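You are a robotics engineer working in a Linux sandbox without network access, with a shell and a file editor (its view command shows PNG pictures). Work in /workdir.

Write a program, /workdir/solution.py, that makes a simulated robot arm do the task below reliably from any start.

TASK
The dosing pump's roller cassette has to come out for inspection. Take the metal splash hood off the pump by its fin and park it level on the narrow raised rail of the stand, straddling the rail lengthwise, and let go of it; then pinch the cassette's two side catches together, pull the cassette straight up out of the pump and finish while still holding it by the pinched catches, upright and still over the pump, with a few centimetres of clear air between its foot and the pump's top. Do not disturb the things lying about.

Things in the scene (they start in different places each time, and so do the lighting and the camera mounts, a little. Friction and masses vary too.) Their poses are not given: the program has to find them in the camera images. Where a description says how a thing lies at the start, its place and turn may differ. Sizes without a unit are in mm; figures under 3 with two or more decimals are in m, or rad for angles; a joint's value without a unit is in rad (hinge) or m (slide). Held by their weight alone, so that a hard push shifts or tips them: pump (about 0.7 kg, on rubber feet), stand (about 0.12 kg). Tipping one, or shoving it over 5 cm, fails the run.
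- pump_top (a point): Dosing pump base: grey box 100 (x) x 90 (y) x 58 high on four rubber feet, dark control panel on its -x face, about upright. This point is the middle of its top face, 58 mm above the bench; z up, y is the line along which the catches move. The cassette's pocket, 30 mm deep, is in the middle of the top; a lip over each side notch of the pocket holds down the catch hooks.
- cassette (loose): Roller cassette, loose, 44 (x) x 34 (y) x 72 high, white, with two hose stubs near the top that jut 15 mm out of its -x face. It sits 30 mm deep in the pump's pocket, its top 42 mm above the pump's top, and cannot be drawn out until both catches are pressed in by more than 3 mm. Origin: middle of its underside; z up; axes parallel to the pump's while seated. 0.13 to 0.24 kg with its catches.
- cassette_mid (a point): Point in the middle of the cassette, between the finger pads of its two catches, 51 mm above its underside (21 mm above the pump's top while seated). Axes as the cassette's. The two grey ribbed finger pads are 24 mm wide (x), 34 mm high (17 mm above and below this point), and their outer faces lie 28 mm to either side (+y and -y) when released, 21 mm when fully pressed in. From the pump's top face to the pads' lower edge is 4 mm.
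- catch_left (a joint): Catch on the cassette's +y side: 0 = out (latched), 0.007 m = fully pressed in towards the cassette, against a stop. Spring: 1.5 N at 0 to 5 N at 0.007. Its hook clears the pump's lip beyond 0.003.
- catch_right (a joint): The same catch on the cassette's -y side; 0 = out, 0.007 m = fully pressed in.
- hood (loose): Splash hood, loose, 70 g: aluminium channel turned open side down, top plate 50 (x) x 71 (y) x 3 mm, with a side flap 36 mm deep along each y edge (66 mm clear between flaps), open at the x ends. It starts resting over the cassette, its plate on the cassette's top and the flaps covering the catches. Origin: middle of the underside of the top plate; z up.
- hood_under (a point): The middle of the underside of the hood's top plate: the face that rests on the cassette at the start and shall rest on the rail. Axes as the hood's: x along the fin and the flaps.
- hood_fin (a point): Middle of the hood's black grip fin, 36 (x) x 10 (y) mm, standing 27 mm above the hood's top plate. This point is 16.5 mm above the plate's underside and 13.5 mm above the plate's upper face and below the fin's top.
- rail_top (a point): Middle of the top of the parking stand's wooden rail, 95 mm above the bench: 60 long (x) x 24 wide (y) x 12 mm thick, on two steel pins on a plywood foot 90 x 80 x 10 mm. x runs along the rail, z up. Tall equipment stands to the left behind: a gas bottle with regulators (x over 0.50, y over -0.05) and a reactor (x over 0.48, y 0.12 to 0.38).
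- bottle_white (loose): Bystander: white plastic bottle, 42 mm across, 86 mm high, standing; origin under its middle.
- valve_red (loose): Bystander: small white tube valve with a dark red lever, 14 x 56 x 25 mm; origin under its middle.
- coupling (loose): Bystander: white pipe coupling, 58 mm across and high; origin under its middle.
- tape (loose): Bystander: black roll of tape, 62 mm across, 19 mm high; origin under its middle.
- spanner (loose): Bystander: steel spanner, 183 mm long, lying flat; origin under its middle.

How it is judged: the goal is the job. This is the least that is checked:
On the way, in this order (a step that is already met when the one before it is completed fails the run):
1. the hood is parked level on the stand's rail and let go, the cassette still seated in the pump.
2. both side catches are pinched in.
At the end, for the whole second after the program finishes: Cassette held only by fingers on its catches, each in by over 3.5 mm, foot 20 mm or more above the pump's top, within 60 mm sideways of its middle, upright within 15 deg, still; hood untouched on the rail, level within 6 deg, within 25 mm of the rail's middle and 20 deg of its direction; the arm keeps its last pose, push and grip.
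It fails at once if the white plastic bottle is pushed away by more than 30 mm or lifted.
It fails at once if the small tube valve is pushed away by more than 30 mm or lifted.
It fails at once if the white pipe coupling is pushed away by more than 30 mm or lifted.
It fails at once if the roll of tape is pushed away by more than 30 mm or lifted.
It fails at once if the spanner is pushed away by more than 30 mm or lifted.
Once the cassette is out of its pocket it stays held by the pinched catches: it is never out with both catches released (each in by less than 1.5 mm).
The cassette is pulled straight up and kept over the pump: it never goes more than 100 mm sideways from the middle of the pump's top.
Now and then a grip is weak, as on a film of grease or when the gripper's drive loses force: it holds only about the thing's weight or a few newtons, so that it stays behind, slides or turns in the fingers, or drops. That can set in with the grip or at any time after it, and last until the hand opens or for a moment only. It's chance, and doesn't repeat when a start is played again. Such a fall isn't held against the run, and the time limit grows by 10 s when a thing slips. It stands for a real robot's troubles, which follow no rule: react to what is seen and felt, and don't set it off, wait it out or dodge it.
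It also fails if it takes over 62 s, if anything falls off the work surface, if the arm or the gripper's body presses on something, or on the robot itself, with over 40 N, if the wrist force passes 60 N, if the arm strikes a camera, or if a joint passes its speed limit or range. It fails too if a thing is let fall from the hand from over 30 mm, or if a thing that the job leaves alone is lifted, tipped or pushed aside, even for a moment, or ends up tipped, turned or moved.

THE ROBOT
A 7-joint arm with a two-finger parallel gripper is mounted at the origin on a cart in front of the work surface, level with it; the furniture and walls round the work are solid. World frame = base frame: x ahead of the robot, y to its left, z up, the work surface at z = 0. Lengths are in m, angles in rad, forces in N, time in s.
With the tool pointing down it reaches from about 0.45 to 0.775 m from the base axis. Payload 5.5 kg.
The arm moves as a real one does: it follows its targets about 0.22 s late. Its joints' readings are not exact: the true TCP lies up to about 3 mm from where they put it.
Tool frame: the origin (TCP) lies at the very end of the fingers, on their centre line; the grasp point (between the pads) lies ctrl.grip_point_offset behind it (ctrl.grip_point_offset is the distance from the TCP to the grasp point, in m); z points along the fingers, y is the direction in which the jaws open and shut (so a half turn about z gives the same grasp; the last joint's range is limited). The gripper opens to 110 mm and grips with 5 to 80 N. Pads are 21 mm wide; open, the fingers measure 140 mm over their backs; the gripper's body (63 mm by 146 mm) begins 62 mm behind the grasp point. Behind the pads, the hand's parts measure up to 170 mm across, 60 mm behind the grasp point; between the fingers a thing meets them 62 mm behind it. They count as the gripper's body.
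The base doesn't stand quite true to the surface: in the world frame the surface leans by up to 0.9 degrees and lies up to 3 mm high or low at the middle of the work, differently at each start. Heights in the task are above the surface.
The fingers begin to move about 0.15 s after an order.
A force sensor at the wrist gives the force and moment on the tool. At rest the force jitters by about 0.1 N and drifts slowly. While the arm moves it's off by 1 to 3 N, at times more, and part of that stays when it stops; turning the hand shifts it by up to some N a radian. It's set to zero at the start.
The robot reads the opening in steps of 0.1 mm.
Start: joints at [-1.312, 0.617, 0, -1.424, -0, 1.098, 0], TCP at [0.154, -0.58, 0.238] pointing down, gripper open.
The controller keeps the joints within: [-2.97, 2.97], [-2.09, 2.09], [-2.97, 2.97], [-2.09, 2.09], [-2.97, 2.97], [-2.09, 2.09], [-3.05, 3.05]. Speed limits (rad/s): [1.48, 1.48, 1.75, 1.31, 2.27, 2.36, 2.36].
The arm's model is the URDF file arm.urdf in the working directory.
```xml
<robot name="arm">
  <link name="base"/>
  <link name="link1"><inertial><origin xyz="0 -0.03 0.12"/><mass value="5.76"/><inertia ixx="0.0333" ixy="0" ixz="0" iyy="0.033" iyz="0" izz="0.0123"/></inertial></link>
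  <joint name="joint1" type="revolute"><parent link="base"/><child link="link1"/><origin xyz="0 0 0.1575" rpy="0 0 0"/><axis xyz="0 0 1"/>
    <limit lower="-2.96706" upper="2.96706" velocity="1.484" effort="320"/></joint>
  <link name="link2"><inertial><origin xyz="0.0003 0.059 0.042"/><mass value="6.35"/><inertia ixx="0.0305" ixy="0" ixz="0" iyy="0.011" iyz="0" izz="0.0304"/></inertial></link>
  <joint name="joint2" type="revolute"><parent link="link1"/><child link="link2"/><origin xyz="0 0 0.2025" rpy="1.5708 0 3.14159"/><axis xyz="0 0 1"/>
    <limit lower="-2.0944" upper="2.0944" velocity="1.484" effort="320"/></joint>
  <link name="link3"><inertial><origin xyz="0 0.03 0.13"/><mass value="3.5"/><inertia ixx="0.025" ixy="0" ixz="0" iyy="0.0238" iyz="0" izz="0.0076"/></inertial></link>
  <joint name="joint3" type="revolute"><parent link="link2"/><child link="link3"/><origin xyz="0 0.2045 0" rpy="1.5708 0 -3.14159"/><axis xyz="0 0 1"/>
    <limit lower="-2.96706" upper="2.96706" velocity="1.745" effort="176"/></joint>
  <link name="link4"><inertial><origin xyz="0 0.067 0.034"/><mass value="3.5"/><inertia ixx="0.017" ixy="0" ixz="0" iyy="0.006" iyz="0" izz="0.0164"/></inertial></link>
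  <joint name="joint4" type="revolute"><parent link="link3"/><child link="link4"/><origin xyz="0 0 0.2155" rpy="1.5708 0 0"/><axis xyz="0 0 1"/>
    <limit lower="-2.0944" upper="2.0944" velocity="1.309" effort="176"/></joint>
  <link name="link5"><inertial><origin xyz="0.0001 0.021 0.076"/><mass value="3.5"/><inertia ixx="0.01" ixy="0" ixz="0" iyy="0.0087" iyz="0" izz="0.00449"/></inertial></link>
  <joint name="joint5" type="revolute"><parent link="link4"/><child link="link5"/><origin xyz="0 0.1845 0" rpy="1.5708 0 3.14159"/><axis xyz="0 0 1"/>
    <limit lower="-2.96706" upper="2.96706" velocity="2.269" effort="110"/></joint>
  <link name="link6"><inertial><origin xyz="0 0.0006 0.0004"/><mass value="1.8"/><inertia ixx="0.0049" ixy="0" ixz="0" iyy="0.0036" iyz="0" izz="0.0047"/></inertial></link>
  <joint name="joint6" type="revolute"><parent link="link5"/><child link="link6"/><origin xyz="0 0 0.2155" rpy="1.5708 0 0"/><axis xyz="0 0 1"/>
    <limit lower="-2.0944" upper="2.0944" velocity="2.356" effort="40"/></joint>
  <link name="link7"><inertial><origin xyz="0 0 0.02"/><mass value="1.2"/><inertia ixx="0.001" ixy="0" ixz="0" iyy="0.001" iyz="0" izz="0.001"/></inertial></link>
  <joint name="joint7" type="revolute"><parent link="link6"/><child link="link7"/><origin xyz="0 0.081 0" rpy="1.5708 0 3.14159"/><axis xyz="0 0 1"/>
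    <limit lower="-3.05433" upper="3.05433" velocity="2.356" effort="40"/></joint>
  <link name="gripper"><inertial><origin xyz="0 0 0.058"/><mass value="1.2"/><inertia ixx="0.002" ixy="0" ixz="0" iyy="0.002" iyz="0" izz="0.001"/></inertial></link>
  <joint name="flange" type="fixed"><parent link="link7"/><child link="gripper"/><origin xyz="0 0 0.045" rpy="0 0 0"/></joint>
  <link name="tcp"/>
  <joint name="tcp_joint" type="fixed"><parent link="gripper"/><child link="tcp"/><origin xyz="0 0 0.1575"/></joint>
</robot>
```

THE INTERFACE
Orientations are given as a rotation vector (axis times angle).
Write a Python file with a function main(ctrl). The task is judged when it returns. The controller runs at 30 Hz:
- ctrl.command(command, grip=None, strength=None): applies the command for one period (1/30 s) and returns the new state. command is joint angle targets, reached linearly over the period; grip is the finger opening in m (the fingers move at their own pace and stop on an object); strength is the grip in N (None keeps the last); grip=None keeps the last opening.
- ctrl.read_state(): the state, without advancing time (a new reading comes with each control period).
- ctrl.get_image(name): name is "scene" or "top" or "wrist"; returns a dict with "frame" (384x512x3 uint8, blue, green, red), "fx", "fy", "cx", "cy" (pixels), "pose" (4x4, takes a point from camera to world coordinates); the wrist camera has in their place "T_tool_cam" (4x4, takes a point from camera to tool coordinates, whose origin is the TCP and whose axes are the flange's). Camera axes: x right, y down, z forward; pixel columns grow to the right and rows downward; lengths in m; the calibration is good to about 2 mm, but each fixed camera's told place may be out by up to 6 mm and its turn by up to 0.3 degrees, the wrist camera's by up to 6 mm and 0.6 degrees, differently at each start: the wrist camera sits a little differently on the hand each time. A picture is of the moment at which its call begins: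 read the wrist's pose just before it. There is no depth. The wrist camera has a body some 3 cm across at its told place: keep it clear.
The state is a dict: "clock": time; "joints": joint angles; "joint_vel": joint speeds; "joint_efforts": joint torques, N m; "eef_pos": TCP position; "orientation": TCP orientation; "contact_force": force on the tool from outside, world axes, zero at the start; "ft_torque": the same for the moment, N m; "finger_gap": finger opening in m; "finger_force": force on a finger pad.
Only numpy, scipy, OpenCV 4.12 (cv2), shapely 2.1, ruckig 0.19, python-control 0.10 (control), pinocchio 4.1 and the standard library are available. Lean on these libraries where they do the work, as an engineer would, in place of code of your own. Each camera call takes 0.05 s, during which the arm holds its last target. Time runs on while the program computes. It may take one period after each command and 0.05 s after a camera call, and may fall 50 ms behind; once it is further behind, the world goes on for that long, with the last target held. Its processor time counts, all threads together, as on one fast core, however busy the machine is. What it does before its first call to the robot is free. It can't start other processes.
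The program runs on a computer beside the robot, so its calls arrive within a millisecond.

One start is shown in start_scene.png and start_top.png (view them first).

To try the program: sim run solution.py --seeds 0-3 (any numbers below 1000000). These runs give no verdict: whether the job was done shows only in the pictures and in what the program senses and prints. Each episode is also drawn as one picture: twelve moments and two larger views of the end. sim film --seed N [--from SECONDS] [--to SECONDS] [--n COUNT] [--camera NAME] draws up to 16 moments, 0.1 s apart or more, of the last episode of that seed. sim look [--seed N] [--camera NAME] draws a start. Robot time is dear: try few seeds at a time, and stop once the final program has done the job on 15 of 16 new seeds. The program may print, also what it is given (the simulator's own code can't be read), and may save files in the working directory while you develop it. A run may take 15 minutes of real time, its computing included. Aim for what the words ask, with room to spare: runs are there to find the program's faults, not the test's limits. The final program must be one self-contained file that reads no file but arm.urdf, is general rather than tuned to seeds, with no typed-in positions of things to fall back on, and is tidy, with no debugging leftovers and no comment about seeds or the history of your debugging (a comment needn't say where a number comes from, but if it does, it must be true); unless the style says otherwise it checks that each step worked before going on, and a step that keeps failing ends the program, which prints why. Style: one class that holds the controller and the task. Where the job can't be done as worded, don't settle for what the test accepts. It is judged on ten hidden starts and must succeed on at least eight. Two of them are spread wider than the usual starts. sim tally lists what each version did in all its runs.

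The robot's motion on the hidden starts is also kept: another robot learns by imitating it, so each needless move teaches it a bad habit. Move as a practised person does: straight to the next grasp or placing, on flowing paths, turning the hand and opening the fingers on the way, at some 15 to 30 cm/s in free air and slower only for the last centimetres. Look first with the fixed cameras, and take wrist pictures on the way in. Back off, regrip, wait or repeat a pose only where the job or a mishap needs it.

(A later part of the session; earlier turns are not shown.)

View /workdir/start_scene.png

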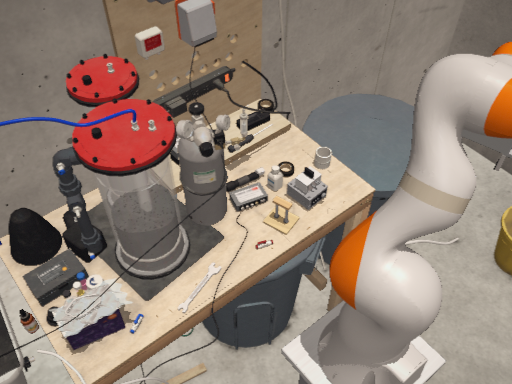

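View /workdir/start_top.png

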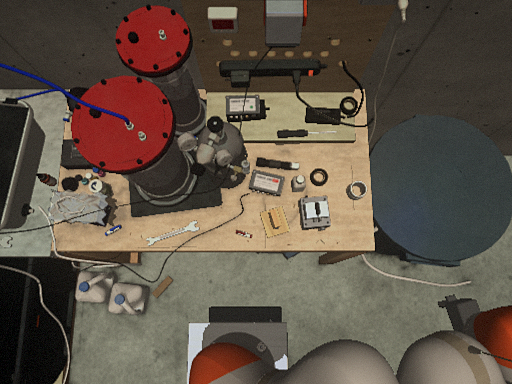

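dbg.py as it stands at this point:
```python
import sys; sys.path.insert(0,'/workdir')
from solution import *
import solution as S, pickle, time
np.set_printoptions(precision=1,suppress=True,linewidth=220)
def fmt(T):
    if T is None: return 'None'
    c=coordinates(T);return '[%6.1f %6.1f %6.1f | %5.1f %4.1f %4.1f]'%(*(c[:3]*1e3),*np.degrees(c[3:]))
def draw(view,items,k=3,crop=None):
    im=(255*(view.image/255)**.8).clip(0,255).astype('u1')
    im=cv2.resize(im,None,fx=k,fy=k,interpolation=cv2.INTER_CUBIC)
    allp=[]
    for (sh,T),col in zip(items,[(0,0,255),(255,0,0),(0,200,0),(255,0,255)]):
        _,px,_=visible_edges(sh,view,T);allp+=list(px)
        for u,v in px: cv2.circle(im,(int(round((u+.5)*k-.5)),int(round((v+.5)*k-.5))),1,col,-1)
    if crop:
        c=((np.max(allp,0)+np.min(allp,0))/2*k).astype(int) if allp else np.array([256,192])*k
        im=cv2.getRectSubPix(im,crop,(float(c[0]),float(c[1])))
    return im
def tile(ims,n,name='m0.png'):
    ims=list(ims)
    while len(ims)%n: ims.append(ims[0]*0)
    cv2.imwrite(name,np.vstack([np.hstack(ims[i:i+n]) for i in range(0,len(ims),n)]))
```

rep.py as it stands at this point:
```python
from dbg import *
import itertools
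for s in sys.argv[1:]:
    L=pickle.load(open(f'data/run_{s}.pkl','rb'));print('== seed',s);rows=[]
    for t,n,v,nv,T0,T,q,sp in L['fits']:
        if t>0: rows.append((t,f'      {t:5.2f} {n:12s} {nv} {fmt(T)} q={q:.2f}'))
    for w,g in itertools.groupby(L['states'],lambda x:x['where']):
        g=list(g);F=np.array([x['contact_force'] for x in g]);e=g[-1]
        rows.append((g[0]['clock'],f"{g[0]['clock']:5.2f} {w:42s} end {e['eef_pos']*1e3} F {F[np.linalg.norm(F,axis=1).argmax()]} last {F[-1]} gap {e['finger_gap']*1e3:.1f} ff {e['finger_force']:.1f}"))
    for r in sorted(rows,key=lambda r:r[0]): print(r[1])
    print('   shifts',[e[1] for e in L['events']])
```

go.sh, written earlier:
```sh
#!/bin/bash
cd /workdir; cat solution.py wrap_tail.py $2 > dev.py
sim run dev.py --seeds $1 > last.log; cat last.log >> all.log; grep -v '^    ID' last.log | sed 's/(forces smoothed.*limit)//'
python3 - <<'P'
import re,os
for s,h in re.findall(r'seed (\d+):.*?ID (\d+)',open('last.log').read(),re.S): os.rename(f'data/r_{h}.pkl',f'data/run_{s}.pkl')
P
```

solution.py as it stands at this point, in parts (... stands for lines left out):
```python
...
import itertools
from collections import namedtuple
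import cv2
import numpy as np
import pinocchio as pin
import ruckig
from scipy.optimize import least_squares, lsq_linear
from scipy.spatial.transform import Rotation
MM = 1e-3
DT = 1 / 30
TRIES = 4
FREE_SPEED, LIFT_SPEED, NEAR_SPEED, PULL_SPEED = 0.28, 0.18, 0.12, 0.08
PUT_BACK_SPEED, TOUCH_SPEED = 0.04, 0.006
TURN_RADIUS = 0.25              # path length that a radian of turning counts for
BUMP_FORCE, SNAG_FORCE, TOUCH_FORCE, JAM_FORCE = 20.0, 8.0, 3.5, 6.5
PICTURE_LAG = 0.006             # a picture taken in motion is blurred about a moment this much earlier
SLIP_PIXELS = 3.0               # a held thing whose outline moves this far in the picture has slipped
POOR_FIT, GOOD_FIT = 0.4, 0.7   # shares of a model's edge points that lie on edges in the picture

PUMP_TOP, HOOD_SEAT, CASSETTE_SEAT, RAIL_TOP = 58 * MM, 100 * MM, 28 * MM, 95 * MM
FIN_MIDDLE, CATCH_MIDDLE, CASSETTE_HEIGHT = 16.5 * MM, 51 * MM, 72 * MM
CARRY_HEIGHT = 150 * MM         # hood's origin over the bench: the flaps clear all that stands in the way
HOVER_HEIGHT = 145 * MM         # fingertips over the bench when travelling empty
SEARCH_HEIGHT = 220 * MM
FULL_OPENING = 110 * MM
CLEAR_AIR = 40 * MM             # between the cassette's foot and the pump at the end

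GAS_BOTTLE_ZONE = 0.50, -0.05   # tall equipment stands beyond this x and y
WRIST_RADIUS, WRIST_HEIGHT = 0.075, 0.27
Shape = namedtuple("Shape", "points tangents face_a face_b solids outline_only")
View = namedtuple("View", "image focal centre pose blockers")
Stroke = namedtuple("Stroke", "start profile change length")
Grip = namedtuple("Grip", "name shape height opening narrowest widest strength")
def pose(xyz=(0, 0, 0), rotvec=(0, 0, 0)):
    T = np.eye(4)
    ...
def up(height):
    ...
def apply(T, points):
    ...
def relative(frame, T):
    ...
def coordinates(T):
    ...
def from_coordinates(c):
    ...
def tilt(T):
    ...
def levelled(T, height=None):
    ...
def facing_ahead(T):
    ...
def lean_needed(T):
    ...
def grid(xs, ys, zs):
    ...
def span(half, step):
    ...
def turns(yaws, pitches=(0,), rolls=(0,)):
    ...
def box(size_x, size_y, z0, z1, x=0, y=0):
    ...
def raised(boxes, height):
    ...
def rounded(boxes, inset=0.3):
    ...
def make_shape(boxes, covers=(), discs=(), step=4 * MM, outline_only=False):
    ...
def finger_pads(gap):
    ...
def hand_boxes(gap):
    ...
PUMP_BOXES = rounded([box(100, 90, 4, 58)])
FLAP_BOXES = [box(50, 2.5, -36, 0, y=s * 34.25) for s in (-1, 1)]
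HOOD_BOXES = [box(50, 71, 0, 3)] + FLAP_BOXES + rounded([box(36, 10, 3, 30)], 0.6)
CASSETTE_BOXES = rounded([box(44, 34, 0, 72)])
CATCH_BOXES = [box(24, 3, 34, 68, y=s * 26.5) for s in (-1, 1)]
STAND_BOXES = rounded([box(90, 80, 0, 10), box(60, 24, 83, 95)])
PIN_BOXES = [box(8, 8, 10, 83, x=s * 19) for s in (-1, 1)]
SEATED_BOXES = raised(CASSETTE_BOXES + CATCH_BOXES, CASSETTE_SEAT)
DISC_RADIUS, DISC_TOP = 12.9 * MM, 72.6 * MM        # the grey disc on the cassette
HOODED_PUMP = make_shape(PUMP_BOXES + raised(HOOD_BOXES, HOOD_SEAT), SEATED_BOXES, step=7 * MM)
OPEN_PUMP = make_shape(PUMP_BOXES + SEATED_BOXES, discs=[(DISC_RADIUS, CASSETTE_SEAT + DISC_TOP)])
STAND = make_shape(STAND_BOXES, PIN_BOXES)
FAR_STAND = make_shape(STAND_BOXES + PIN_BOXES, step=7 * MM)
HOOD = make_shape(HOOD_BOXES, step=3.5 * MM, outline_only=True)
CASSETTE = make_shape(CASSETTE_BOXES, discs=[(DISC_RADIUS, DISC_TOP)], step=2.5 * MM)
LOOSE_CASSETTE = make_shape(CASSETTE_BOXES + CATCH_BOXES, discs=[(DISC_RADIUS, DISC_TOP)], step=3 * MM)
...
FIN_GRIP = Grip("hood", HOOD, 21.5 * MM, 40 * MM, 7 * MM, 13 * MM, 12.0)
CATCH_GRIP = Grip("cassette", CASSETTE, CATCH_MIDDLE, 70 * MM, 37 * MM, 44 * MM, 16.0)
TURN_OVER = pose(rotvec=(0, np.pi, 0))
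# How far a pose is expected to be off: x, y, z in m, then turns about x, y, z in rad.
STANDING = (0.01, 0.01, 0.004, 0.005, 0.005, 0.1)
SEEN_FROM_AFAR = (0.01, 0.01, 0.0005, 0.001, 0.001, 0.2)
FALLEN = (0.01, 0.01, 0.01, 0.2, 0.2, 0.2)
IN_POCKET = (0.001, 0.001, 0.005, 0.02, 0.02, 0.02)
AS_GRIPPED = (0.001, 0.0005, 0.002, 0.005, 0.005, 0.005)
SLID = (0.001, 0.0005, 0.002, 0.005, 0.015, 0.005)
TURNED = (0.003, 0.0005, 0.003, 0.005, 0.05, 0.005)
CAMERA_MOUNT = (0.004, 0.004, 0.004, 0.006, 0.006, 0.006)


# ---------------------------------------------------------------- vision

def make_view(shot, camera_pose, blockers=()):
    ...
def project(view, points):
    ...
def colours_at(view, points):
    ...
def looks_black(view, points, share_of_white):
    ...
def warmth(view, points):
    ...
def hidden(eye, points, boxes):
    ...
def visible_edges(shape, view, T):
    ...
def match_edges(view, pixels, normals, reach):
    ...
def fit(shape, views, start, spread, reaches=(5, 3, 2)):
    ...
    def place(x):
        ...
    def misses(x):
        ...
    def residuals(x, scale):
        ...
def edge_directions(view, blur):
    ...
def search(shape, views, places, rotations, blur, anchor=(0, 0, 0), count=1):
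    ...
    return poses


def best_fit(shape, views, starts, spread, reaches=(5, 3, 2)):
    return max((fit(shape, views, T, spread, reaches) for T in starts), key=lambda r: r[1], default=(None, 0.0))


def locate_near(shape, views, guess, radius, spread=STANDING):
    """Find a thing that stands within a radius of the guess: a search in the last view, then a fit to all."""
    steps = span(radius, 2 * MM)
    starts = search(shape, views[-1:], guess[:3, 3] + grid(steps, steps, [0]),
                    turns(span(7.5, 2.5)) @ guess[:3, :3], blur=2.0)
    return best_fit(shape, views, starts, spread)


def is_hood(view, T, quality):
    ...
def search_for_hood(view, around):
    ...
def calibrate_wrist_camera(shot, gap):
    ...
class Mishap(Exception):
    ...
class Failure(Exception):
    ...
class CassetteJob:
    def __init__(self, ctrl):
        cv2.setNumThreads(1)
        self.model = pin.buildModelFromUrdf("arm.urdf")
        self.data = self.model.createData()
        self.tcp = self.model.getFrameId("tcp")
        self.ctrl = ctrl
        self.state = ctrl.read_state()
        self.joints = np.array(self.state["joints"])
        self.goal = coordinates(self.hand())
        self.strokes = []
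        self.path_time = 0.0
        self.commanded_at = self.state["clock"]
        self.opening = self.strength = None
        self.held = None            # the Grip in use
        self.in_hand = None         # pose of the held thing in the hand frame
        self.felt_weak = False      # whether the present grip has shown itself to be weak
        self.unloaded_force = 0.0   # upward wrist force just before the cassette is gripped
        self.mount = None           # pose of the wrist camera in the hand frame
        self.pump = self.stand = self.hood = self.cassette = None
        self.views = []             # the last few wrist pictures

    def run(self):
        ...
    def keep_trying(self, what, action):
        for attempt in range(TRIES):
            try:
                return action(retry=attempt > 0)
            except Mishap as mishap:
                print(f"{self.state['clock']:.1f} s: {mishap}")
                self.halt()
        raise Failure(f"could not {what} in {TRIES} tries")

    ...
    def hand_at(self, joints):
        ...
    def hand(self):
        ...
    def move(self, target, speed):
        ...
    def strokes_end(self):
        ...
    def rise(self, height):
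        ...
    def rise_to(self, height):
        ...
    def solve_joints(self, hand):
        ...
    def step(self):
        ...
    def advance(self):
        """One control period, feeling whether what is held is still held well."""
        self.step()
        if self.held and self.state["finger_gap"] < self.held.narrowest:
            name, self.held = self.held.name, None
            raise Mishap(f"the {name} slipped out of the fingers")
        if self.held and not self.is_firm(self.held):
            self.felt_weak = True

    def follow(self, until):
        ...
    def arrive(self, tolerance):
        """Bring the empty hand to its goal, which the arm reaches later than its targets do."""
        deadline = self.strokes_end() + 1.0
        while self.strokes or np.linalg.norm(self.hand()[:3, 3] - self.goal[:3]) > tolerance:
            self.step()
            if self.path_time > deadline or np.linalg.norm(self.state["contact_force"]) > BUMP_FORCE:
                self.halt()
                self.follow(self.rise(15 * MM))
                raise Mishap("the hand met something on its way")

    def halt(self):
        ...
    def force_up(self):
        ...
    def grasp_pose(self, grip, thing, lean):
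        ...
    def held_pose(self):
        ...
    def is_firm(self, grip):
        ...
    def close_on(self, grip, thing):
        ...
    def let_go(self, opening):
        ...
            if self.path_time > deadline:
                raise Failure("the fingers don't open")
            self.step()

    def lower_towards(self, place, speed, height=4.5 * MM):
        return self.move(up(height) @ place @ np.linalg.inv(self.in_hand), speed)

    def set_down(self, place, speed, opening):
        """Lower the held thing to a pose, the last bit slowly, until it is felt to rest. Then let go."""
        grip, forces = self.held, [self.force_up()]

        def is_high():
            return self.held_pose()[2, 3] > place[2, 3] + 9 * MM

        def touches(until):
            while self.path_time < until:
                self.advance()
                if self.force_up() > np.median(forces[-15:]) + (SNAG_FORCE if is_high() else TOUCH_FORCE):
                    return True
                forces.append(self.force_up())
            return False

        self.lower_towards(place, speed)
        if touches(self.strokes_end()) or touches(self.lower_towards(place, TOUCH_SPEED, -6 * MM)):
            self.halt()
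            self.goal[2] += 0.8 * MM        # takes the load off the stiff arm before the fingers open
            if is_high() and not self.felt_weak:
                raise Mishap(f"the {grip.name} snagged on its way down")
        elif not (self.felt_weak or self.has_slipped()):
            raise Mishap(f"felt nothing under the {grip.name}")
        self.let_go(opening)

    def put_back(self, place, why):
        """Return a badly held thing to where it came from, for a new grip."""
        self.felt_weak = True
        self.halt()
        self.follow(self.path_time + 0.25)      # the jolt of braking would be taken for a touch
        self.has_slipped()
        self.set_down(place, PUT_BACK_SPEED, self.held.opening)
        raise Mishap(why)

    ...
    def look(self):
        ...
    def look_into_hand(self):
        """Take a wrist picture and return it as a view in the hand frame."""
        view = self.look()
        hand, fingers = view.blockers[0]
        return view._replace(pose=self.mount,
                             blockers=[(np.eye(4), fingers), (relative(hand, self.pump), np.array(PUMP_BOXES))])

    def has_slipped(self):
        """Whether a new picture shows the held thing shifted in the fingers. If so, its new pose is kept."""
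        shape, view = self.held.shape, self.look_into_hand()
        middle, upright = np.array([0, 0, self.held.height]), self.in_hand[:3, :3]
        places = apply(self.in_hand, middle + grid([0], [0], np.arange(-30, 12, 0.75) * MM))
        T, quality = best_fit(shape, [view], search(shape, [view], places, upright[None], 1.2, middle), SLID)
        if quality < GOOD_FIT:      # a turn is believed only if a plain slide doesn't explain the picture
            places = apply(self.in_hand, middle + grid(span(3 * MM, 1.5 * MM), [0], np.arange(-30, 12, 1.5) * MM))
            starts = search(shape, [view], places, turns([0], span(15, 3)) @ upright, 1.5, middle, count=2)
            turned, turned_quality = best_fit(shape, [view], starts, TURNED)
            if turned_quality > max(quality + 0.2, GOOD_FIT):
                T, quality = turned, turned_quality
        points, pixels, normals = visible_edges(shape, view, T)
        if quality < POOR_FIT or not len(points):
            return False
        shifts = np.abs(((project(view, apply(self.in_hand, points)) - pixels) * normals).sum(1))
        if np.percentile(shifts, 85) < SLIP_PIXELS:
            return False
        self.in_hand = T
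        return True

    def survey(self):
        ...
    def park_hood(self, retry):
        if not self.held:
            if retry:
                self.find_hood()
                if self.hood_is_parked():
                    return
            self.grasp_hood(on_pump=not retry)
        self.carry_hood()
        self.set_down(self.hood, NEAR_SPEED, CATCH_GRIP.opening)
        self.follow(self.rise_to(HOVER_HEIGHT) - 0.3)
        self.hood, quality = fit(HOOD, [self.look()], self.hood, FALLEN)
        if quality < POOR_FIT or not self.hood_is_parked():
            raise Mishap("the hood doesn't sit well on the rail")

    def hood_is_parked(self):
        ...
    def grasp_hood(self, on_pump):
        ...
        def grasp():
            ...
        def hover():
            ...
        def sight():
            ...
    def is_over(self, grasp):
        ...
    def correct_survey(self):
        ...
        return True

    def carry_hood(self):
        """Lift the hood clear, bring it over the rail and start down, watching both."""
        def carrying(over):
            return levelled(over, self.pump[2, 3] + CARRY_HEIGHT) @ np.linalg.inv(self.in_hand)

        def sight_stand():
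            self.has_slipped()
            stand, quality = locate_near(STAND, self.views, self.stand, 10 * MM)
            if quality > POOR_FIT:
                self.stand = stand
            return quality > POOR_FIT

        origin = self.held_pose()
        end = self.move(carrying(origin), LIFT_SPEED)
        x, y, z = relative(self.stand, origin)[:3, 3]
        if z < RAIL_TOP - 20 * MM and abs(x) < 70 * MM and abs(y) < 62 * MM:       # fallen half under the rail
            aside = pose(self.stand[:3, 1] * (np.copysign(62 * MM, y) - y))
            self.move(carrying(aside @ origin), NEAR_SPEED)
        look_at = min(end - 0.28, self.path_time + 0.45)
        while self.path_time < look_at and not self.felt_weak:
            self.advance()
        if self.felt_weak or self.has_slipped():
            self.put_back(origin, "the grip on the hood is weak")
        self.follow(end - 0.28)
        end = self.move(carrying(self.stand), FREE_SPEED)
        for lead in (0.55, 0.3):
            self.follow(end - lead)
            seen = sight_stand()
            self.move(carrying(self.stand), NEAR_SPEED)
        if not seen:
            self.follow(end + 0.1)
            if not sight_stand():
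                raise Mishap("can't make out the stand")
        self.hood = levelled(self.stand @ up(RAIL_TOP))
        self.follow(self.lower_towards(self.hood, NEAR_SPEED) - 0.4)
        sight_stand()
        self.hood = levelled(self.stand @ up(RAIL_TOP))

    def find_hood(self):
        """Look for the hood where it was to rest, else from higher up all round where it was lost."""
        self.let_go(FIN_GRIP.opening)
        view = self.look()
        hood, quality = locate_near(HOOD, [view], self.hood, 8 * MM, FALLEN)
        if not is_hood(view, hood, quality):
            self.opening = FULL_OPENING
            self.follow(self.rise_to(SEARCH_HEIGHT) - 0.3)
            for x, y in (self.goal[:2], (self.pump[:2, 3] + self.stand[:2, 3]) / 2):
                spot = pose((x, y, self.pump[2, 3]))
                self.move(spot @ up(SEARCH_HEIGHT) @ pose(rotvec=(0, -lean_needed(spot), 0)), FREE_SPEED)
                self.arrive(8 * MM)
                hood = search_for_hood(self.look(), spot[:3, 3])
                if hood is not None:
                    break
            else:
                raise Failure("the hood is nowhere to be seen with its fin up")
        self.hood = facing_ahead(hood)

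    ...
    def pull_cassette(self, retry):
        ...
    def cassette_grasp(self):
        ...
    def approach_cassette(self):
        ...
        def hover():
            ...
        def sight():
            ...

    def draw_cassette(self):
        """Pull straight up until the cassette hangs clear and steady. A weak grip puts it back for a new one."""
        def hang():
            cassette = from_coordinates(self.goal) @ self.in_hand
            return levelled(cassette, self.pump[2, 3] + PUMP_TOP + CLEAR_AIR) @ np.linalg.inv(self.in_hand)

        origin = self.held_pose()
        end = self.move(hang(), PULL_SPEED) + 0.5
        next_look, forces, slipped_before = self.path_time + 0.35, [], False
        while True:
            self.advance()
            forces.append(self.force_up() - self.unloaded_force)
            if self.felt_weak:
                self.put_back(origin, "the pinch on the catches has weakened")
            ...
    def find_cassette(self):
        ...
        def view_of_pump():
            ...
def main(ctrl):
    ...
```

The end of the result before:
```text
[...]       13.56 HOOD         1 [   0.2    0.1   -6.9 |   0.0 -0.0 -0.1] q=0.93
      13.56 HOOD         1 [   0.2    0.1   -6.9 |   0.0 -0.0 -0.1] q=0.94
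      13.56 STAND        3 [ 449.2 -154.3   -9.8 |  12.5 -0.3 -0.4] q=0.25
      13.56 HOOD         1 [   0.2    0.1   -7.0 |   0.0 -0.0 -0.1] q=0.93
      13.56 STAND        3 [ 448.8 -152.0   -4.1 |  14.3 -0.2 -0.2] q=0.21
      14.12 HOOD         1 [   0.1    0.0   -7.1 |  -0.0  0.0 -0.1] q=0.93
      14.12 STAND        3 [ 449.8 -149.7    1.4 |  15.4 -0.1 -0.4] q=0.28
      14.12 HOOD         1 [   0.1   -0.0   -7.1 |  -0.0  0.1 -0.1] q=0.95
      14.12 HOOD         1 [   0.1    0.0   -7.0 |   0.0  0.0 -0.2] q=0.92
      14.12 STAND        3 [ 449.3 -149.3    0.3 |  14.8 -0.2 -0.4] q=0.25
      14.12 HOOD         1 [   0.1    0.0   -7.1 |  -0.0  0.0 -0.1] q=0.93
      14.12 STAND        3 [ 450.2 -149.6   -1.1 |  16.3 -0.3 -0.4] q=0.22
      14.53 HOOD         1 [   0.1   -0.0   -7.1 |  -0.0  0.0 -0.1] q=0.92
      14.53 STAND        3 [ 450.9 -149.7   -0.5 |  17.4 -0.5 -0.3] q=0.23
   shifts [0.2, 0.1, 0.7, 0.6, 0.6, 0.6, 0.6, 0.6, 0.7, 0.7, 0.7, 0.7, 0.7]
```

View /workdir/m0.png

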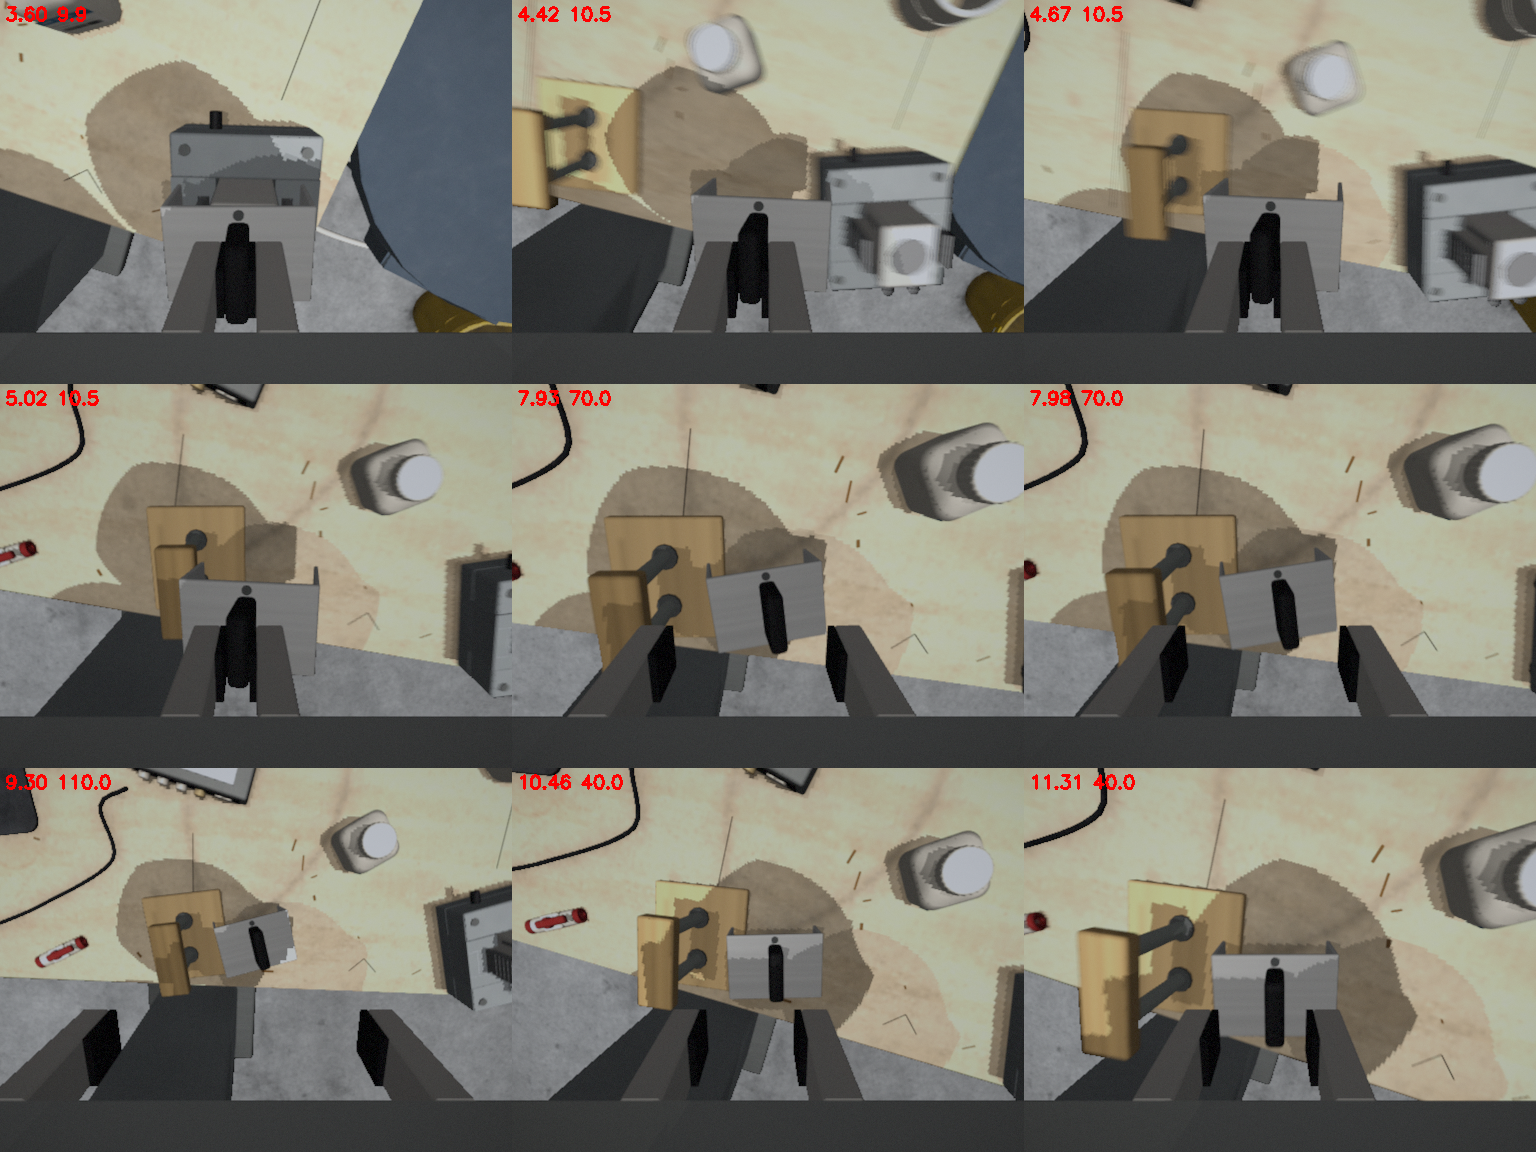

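```bash
cd /workdir; cp data/run_1010.pkl data/run_9010.pkl; python3 - <<'E'
s=open('solution.py').read()
def rep(a,b):
    global s
    assert s.count(a)==1,a
    s=s.replace(a,b)
rep("CARRY_HEIGHT = 150 * MM         # hood's origin over the bench: the flaps clear all that stands in the way",
    "CARRY_HEIGHT = 162 * MM         # hood's origin over the bench: its flaps clear the rail even if the fin slides")
rep("TURNED = (0.003, 0.0005, 0.003, 0.005, 0.05, 0.005)","TURNED = (0.003, 0.002, 0.003, 0.05, 0.05, 0.03)")
rep('''            starts = search(shape, [view], places, turns([0], span(15, 3)) @ upright, 1.5, middle, count=2)
''','''            starts = search(shape, [view], places, turns([0], span(15, 5), span(6, 3)) @ upright, 2.0, middle, count=2)
''')
rep("def locate_near(shape, views, guess, radius, spread=STANDING):","def locate_near(shape, views, guess, radius, spread=STANDING, degrees=7.5):")
rep("turns(span(7.5, 2.5)) @ guess","turns(span(degrees, 2.5)) @ guess")
rep('''Find a thing that stands within a radius of the guess: a search''','''Find a thing within a radius and a turn of the guess: a search''')
rep('''    def set_down(self, place, speed, opening):
        """Lower the held thing to a pose, the last bit slowly, until it is felt to rest. Then let go."""''','''    def set_down(self, place, opening, returning=False):
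        """Lower the held thing to a pose, the last bit slowly, until it is felt to rest. Then let go.

        A weak grip passes on too little force to feel, and a thing returning along its own way has support below.
        """''')
rep("        self.lower_towards(place, speed)\n","        self.lower_towards(place, PUT_BACK_SPEED if returning else NEAR_SPEED)\n")
rep("if is_high() and not self.felt_weak:","if is_high() and not returning:")
rep("elif not (self.felt_weak or self.has_slipped()):","elif not returning and self.is_firm(grip) and not self.has_slipped():")
rep('''        self.felt_weak = True
        self.halt()
''','''        self.halt()
''')
rep("self.set_down(place, PUT_BACK_SPEED, self.held.opening)","self.set_down(place, self.held.opening, returning=True)")
rep("self.set_down(self.hood, NEAR_SPEED, CATCH_GRIP.opening)","self.set_down(self.hood, CATCH_GRIP.opening)")
rep("# whether the present grip has shown itself to be weak","# whether the pads' force has sagged since the grip was made")
rep('''        def sight_stand():
            self.has_slipped()
            stand, quality = locate_near(STAND, self.views, self.stand, 10 * MM)
''','''        def sight_stand(radius=10 * MM, degrees=7.5):
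            self.has_slipped()
            stand, quality = locate_near(STAND, self.views, self.stand, radius, degrees=degrees)
''')
rep('''        if not seen:
            self.follow(end + 0.1)
            if not sight_stand():
                raise Mishap("can't make out the stand")
''','''        if not seen:        # the pictures were too blurred, or a falling hood has shifted the stand
            self.follow(end + 0.2)
            self.views = []
            if not sight_stand(56 * MM, 25):
                raise Mishap("can't make out the stand")
            self.follow(self.move(carrying(self.stand), NEAR_SPEED) - 0.2)
''')
rep('''        origin = self.held_pose()
        end = self.move(carrying(origin), LIFT_SPEED)
''','''        origin = self.hood if self.felt_weak else self.held_pose()
        end = self.move(carrying(origin), LIFT_SPEED)
''') if False else None
open('solution.py','w').write(s)
E
cat >> t9.py <<'E'
F=pickle.load(open('data/run_9010.pkl','rb'))['fits'];ref=next(f[5] for f in F if f[7]==AS_GRIPPED)
for t in(4.42,4.67,5.02):
    v=V(next(f for f in F if abs(f[0]-t)<.006));j.held=FIN_GRIP;j.in_hand=ref;j.look_into_hand=lambda:v;t0=time.process_time()
    print(t,j.has_slipped(),fmt(j.in_hand),time.process_time()-t0)
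f=[f for f in F if f[1]=='STAND' and abs(f[0]-13.56)<.006][0];T,q=locate_near(STAND,[V(f)],pose((.4425,-.1477,-.004),(0,0,.15)),.056,degrees=25);print(fmt(T),q)
E
OMP_NUM_THREADS=1 python3 t9.py
```

```text
hood 0 53 flagged 0 max err x,z,pitch [0. 0. 0.] bad 0 ms 27
hood 3 53 flagged 0 max err x,z,pitch [0. 3. 0.] bad 0 ms 27
hood 5 53 flagged 49 max err x,z,pitch [0.4 5.  0.9] bad 4 ms 23
hood 8 53 flagged 53 max err x,z,pitch [0.4 0.9 0.9] bad 0 ms 18
hood 12 53 flagged 53 max err x,z,pitch [0.4 0.8 0.9] bad 0 ms 15
hood 18 53 flagged 53 max err x,z,pitch [0.4 0.8 0.9] bad 0 ms 15
cassette 0 63 flagged 0 max err x,z,pitch [0. 0. 0.] bad 0 ms 13
cassette 3 63 flagged 63 max err x,z,pitch [0.9 0.9 0.8] bad 0 ms 18
cassette 5 63 flagged 63 max err x,z,pitch [0.9 1.1 0.8] bad 0 ms 19
cassette 8 63 flagged 63 max err x,z,pitch [0.9 1.1 0.8] bad 0 ms 19
cassette 12 63 flagged 63 max err x,z,pitch [0.9 1.  0.8] bad 0 ms 19
cassette 18 63 flagged 63 max err x,z,pitch [0.9 1.  0.8] bad 0 ms 19
turned about the grasp point
hood 0 5 flagged 16 of 53 median [1.9 0.1 5. ] max [ 1.9  1.6 12.2]
hood 3 -5 flagged 31 of 53 median [0.3 0.6 1.6] max [ 1.9  3.1 12.1]
hood 5 10 flagged 52 of 53 median [0.1 0.4 0.7] max [ 3.7  5.3 12.1]
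hood 8 -10 flagged 51 of 53 median [0.1 0.3 0.9] max [ 3.7  8.3 10. ]
cassette 0 5 flagged 63 of 63 median [3.1 2.2 3.5] max [ 4.7 10.3  5.2]
cassette 3 -5 flagged 63 of 63 median [0.5 0.4 0.5] max [ 5.3 11.1  4.8]
cassette 5 10 flagged 63 of 63 median [1.  0.4 0.6] max [12.  12.4  9.7]
cassette 8 -10 flagged 62 of 63 median [0.7 0.4 0.5] max [10.6 14.1 10.3]
[-0.295, 0.529, -0.0, -2.074, 0.286, 0.426, -0.657] [ 443.1 -100.0  100.0 |   6.0 -9.4  3.3] 0.00037350982499999573
4.42 False [  -0.2    0.1   -8.0 |   0.0 -0.3 -0.0] 0.05456342499999778
4.67 False [  -0.2    0.1   -8.0 |   0.0 -0.3 -0.0] 0.05194919499999884
5.02 False [  -0.2    0.1   -8.0 |   0.0 -0.3 -0.0] 0.0525391010000007
[ 404.5  -91.7   -3.5 |  13.0  0.1  0.0] 0.4
```

```bash
cd /workdir; cat > t10.py <<'E'
from dbg import *
def V(f): return View(f[2][0][0].astype('f'),*f[2][0][1:])
F=pickle.load(open('data/run_9010.pkl','rb'))['fits']
v=V(next(f for f in F if abs(f[0]-9.30)<.006));T,q=locate_near(STAND,[v],pose((.4425,-.1477,-.004),(0,0,.15)),.056,degrees=25);print(fmt(T),q);ims=[draw(v,[(STAND,T)],crop=(600,500))]
ref=next(f[5] for f in F if f[7]==AS_GRIPPED);m=np.array([0,0,.0215])
for t in(4.42,5.02):
    v=V(next(f for f in F if abs(f[0]-t)<.006))
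    st=search(HOOD,[v],apply(ref,m+grid(span(.003,.0015),span(.003,.0015),np.arange(-30,0,1.5)*MM)),turns(span(4,2),span(10,5),span(15,3)),1.5,m,count=3)
    T,q=best_fit(HOOD,[v],st,FALLEN);print(fmt(T),q,apply(T,m)*1e3);ims.append(draw(v,[(HOOD,T)],crop=(600,500)))
tile(ims,3)
E
python3 t10.py
```

View /workdir/m0.png

```text
[ 440.1 -111.3   -5.8 |  12.1 -0.0 -0.0] 0.31521739130434784
[  -0.8   -4.0  -21.9 |   0.1  0.5 -8.8] 0.8170731707317073 [-0.6 -0.7 -0.7]
[  -0.9   -4.2  -23.3 |   0.8 -0.2 -9.0] 0.8674698795180723 [-1.  -0.9 -2.1]
```

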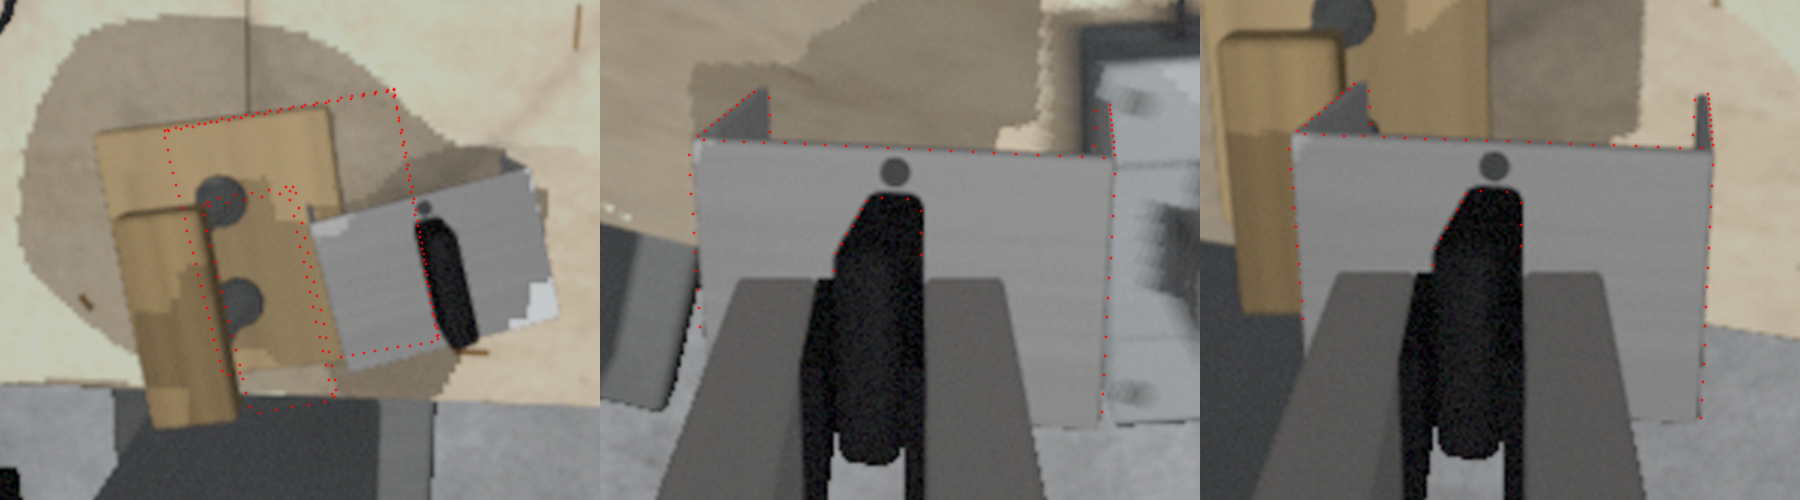

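```bash
cd /workdir; python3 - <<'E'
s=open('solution.py').read()
def rep(a,b):
    global s
    assert s.count(a)==1,a
    s=s.replace(a,b)
rep('''            starts = search(shape, [view], places, turns([0], span(15, 5), span(6, 3)) @ upright, 2.0, middle, count=2)
''','''            rotations = turns([0], span(15, 5), span(12, 3)) @ upright
            starts = search(shape, [view], places, rotations, 2.0, middle, count=2)
''')
rep('''        def sight_stand(radius=10 * MM, degrees=7.5):
            self.has_slipped()
            stand, quality = locate_near(STAND, self.views, self.stand, radius, degrees=degrees)
''','''        def sight_stand():
            self.has_slipped()
            stand, quality = locate_near(STAND, self.views, self.stand, 12 * MM)
''')
rep('''        if not seen:        # the pictures were too blurred, or a falling hood has shifted the stand
''','''        if not seen:        # the pictures taken in passing were too blurred
''')
rep('''            if not sight_stand(56 * MM, 25):
                raise Mishap("can't make out the stand")
            self.follow(self.move(carrying(self.stand), NEAR_SPEED) - 0.2)
''','''            if not sight_stand():
                raise Mishap("can't make out the stand")
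''')
rep('''                hood = search_for_hood(self.look(), spot[:3, 3])
''','''                view = self.look()
                stand, quality = locate_near(STAND, [view], self.stand, 50 * MM, degrees=25)
                if quality > 0.8 * GOOD_FIT:        # the falling hood may have shifted it
                    self.stand = stand
                hood = search_for_hood(view, spot[:3, 3])
''')
open('solution.py','w').write(s)
E
sed -i '$d' t9.py; OMP_NUM_THREADS=1 python3 t9.py | tail -26; awk 'length>120' solution.py; ./go.sh 1010,31 fault.py | grep -v drawn;  python3 rep.py 1010 31 | cut -c1-160 | sed -n '/carry_hood/,/approach/p'
```

```text
hood 0 53 flagged 0 max err x,z,pitch [0. 0. 0.] bad 0 ms 17
hood 3 53 flagged 0 max err x,z,pitch [0. 3. 0.] bad 0 ms 15
hood 5 53 flagged 49 max err x,z,pitch [0.4 5.  0.9] bad 4 ms 15
hood 8 53 flagged 53 max err x,z,pitch [0.4 0.9 0.9] bad 0 ms 15
hood 12 53 flagged 53 max err x,z,pitch [0.4 0.8 0.9] bad 0 ms 16
hood 18 53 flagged 53 max err x,z,pitch [0.4 0.8 0.9] bad 0 ms 15
cassette 0 63 flagged 0 max err x,z,pitch [0. 0. 0.] bad 0 ms 13
cassette 3 63 flagged 63 max err x,z,pitch [0.9 0.9 0.8] bad 0 ms 13
cassette 5 63 flagged 63 max err x,z,pitch [0.9 1.1 0.8] bad 0 ms 14
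cassette 8 63 flagged 63 max err x,z,pitch [0.9 1.1 0.8] bad 0 ms 21
cassette 12 63 flagged 63 max err x,z,pitch [0.9 1.  0.8] bad 0 ms 17
cassette 18 63 flagged 63 max err x,z,pitch [0.9 1.  0.8] bad 0 ms 14
turned about the grasp point
hood 0 5 flagged 16 of 53 median [1.9 0.1 5. ] max [ 5.3 19.9 12.4]
hood 3 -5 flagged 31 of 53 median [0.3 0.6 1.6] max [ 1.9  3.1 12.1]
hood 5 10 flagged 52 of 53 median [0.1 0.4 0.7] max [ 3.7  5.3 12.1]
hood 8 -10 flagged 51 of 53 median [0.1 0.3 0.9] max [ 3.7  8.3 10. ]
cassette 0 5 flagged 63 of 63 median [3.1 2.2 3.5] max [ 4.7 10.3  5.2]
cassette 3 -5 flagged 63 of 63 median [0.5 0.4 0.5] max [ 5.3 11.1  4.8]
cassette 5 10 flagged 63 of 63 median [1.  0.4 0.6] max [12.  12.4  9.7]
cassette 8 -10 flagged 62 of 63 median [0.7 0.4 0.5] max [10.6 14.1 10.3]
[-0.295, 0.529, -0.0, -2.074, 0.286, 0.426, -0.657] [ 443.1 -100.0  100.0 |   6.0 -9.4  3.3] 0.0005140026499999451
4.42 True [  -1.4   -3.8  -23.5 |  -0.3 -0.2 -9.2] 0.07599005600000197
4.67 True [  -1.0   -4.2  -23.3 |   0.6 -0.2 -9.0] 0.095818143999999
5.02 True [  -1.0   -4.2  -23.3 |   0.6 -0.3 -9.1] 0.0944353410000005
seed 1010: ran (10.29 s, 2.59 s of it while the program computed)
  peaks : {'wrist_N': 7.74, 'joint_speed': 0.33}
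  printed:
    4.2 s: the hood slipped out of the fingers
    Stopped: the hood is nowhere to be seen with its fin up.
seed 31: ran (8.76 s, 1.18 s of it while the program computed)
  peaks : {'wrist_N': 8.84, 'joint_speed': 0.34}
  printed:
    4.5 s: the hood slipped out of the fingers
    Stopped: the hood is nowhere to be seen with its fin up.
2 run
 3.33 park_hood/carry_hood/advance               end [ 444.7 -363.7  165.8] F [-0.6  1.3  6.7] last [ 0.2 -1.4 -0.7] gap 5.4 ff 0.0
       3.69 HOOD         1 [  -0.1    0.0   -8.7 |   0.0 -0.3  0.0] q=0.86
 4.24 park_hood/find_hood/let_go                 end [ 445.  -357.2  166.1] F [-0.7  9.7  0.9] last [-0.7 -0.  -0. ] gap 30.1 ff 0.0
       4.47 HOOD         1 [ 444.3 -388.4  103.0 |  17.8 -12.5  1.0] q=0.50
 4.56 park_hood/find_hood/advance                end [ 444.7 -363.4  175.2] F [-0.4  0.2 -1.3] last [-0.2  0.6 -1.3] gap 97.6 ff 0.0
 4.89 park_hood/find_hood/arrive                 end [ 446.1 -275.9  217. ] F [-0.   3.1  1.1] last [-0.9  1.7  0.9] gap 110.0 ff 0.0
       5.66 STAND        1 [ 445.2 -149.5    1.1 |   8.6  0.0  0.0] q=0.97
       5.66 HOOD         1 [ 335.4 -274.0   31.5 |  -0.0 -0.1  9.5] q=0.41
       5.66 HOOD         1 [ 370.3 -275.2   37.0 |  -1.7 -2.3  8.9] q=0.38
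       5.66 HOOD         1 [ 367.9 -289.6   60.8 | -91.3  6.4 -4.2] q=0.42
       5.66 HOOD         1 [ 343.3 -276.0   43.2 |  -0.1  1.4  9.3] q=0.38
       5.66 HOOD         1 [ 372.1 -291.2   69.4 | -91.0  7.0 -0.5] q=0.43
       5.66 HOOD         1 [ 361.9 -287.4   48.6 | -90.9  6.8 -11.6] q=0.43
       5.66 HOOD         1 [ 359.9 -286.3   44.6 | -96.7 17.4 -22.6] q=0.52
       5.66 HOOD         1 [ 351.4 -260.5   22.6 | -101.8 26.3 -24.4] q=0.39
       5.66 HOOD         1 [ 368.0 -275.3   33.4 |   0.2  4.0 -1.7] q=0.30
       5.66 HOOD         1 [ 360.3 -265.2   45.6 | -96.0 15.3 -21.8] q=0.36
       5.66 HOOD         1 [ 358.8 -286.1   41.9 | -97.7 18.2 -22.7] q=0.47
       5.66 HOOD         1 [ 366.3 -260.0   32.4 |   0.5 20.4 -25.7] q=0.47
       7.67 STAND        1 [ 442.3 -147.8   -3.9 |   8.4  0.2 -0.2] q=0.90
       7.67 HOOD         1 [ 390.5 -221.7   92.6 |  -0.3  9.7  4.5] q=0.43
       7.67 HOOD         1 [ 378.6 -218.5   57.1 |  -0.6 -3.9  0.3] q=0.33
       7.67 HOOD         1 [ 336.6 -216.0   32.7 |  -2.5  1.7  3.9] q=0.42
       7.67 HOOD         1 [ 367.4 -216.0   31.2 |  -0.7  0.0  5.1] q=0.41
       7.67 HOOD         1 [ 356.7 -218.8   63.6 |  -0.3  0.2  5.3] q=0.33
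       7.67 HOOD         1 [ 338.7 -216.4   39.2 |  -0.9 -0.4  5.9] q=0.37
       7.67 HOOD         1 [ 392.5 -222.5   98.6 |  -0.0 20.9  4.5] q=0.51
       7.67 HOOD         1 [ 452.9 -188.9   95.8 | -79.4 17.9 -2.1] q=0.54
       7.67 HOOD         1 [ 383.2 -220.1   75.3 |  -0.1 21.3  6.1] q=0.53
       7.67 HOOD         1 [ 366.1 -216.2   30.5 |   0.6 12.4 -0.7] q=0.43
       7.67 HOOD         1 [ 370.5 -217.0   43.4 |  -0.0 21.5  4.2] q=0.45
       7.67 HOOD         1 [ 444.0 -179.1   64.8 | -81.5 16.7  4.4] q=0.45
   shifts [0.7]
== seed 31
 0.32 park_hood/grasp_hood/advance               end [ 557.4 -249.7  138.7] F [ 1.2  1.5 -1.4] last [-0.1  0.3 -0.9] gap 40.0 ff 0.0
       2.35 HOODED_PUMP  1 [ 556.8 -248.6   -4.9 |  -6.3 -0.0  0.2] q=0.77
       2.87 HOOD         1 [ 557.4 -248.5   97.6 |  -6.2 -0.2  0.2] q=0.82
 2.95 park_hood/grasp_hood/arrive                end [ 557.2 -248.6  110.1] F [ 0.2  0.1 -1.9] last [ 0.2 -0.2 -1.1] gap 40.0 ff 0.0
 3.25 park_hood/grasp_hood/close_on              end [ 557.4 -248.5  106.9] F [-1.1  0.4  5.2] last [-1.1  0.4  5.2] gap 9.9 ff 12.0
       3.55 HOOD         1 [   0.2    0.1   -8.9 |   0.0 -0.3  0.1] q=0.88
 3.63 park_hood/carry_hood/advance               end [ 532.  -275.8  165. ] F [-1.5  0.5  6.7] last [ 2.8  1.4 -0.2] gap 3.7 ff 0.0
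       3.97 HOOD         1 [   0.2    0.1   -8.9 |   0.0 -0.8  0.0] q=0.84
       4.38 HOOD         1 [   0.3    0.0   -9.0 |  -0.0 -0.7  0.1] q=0.80
       4.38 STAND        3 [ 467.7 -345.1   -2.5 | -16.9 -0.1  0.0] q=0.89
 4.57 park_hood/find_hood/let_go                 end [ 527.1 -281.3  165.2] F [-8.2 -7.4 -1. ] last [ 0.2  0.9 -0.3] gap 30.1 ff 0.0
       4.80 HOOD         1 [ 552.6 -257.7  101.0 |  -4.9  3.9  1.1] q=0.53
 4.88 park_hood/find_hood/advance                end [ 531.7 -276.   174.4] F [-0.5 -0.9 -2.6] last [-0.5 -0.9 -2.6] gap 97.6 ff 0.0
 5.22 park_hood/find_hood/arrive                 end [ 517.7 -291.1  215.1] F [-0.6 -1.3 -1.6] last [-1.  -0.9 -0.5] gap 110.0 ff 0.0
       5.82 STAND        1 [ 466.5 -345.8   -3.7 | -16.8 -0.3  0.3] q=0.91
       5.82 HOOD         1 [ 561.1 -226.9   66.4 |  -5.0  5.0  3.0] q=0.51
       5.82 HOOD         1 [ 562.7 -228.0   87.0 |  -5.2  5.0  2.5] q=0.55
       5.82 HOOD         1 [ 559.9 -225.7   47.5 |  -5.6 -0.2  2.3] q=0.48
       5.82 HOOD         1 [ 615.7 -239.6   73.7 |  81.2  7.9  0.9] q=0.35
       5.82 HOOD         1 [ 563.2 -228.4   90.1 |  -5.6 -0.3  2.6] q=0.52
       5.82 HOOD         1 [ 554.3 -223.9   45.3 | -10.1  3.9 -3.4] q=0.36
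       5.82 HOOD         1 [ 552.1 -223.0   46.1 |  -4.9 11.1 -0.2] q=0.49
       5.82 HOOD         1 [ 562.9 -226.6   61.0 |  -6.6 -18.7  2.0] q=0.46
       5.82 HOOD         1 [ 556.3 -226.1   65.2 |  -4.2 20.5  3.0] q=0.55
       5.82 HOOD         1 [ 559.9 -227.4   74.0 | -10.7 -18.5 -2.6] q=0.38
       5.82 HOOD         1 [ 563.9 -229.3   92.8 |  -7.8 -8.8  2.6] q=0.39
       5.82 HOOD         1 [ 548.2 -261.7   54.0 | -15.0 -13.1 13.9] q=0.39
       6.97 STAND        1 [ 467.2 -345.3   -3.8 | -16.9 -0.5  0.5] q=0.91
       6.97 HOOD         1 [ 555.2 -221.2   50.4 |  -4.3  1.8  3.9] q=0.51
       6.97 HOOD         1 [ 555.9 -220.1   55.3 |  -3.9 -5.2  1.1] q=0.40
       6.97 HOOD         1 [ 560.5 -221.7   74.9 |  -3.5  0.8 -0.5] q=0.50
       6.97 HOOD         1 [ 561.3 -219.3   42.1 | -19.4  0.9 -0.4] q=0.29
       6.97 HOOD         1 [ 561.8 -215.9   23.6 | -23.5 -1.9  2.8] q=0.36
       6.97 HOOD         1 [ 564.5 -222.1   67.0 | -19.0  4.3  0.7] q=0.35
       6.97 HOOD         1 [ 555.2 -221.2   50.4 |  -4.3  1.8  3.9] q=0.51
       6.97 HOOD         1 [ 562.9 -229.2  107.4 |  -7.2 -19.9 14.0] q=0.50
       6.97 HOOD         1 [ 557.5 -221.3   52.6 |  -7.6 12.5  4.8] q=0.40
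       6.97 HOOD         1 [ 555.9 -220.1   55.3 |  -3.9 -5.2  1.1] q=0.40
       6.97 HOOD         1 [ 557.6 -216.3   32.5 | -14.2 13.5  1.7] q=0.37
       6.97 HOOD         1 [ 563.3 -221.7   43.8 |  -9.9 -18.8  1.4] q=0.30
   shifts [0.2, 0.3]
```

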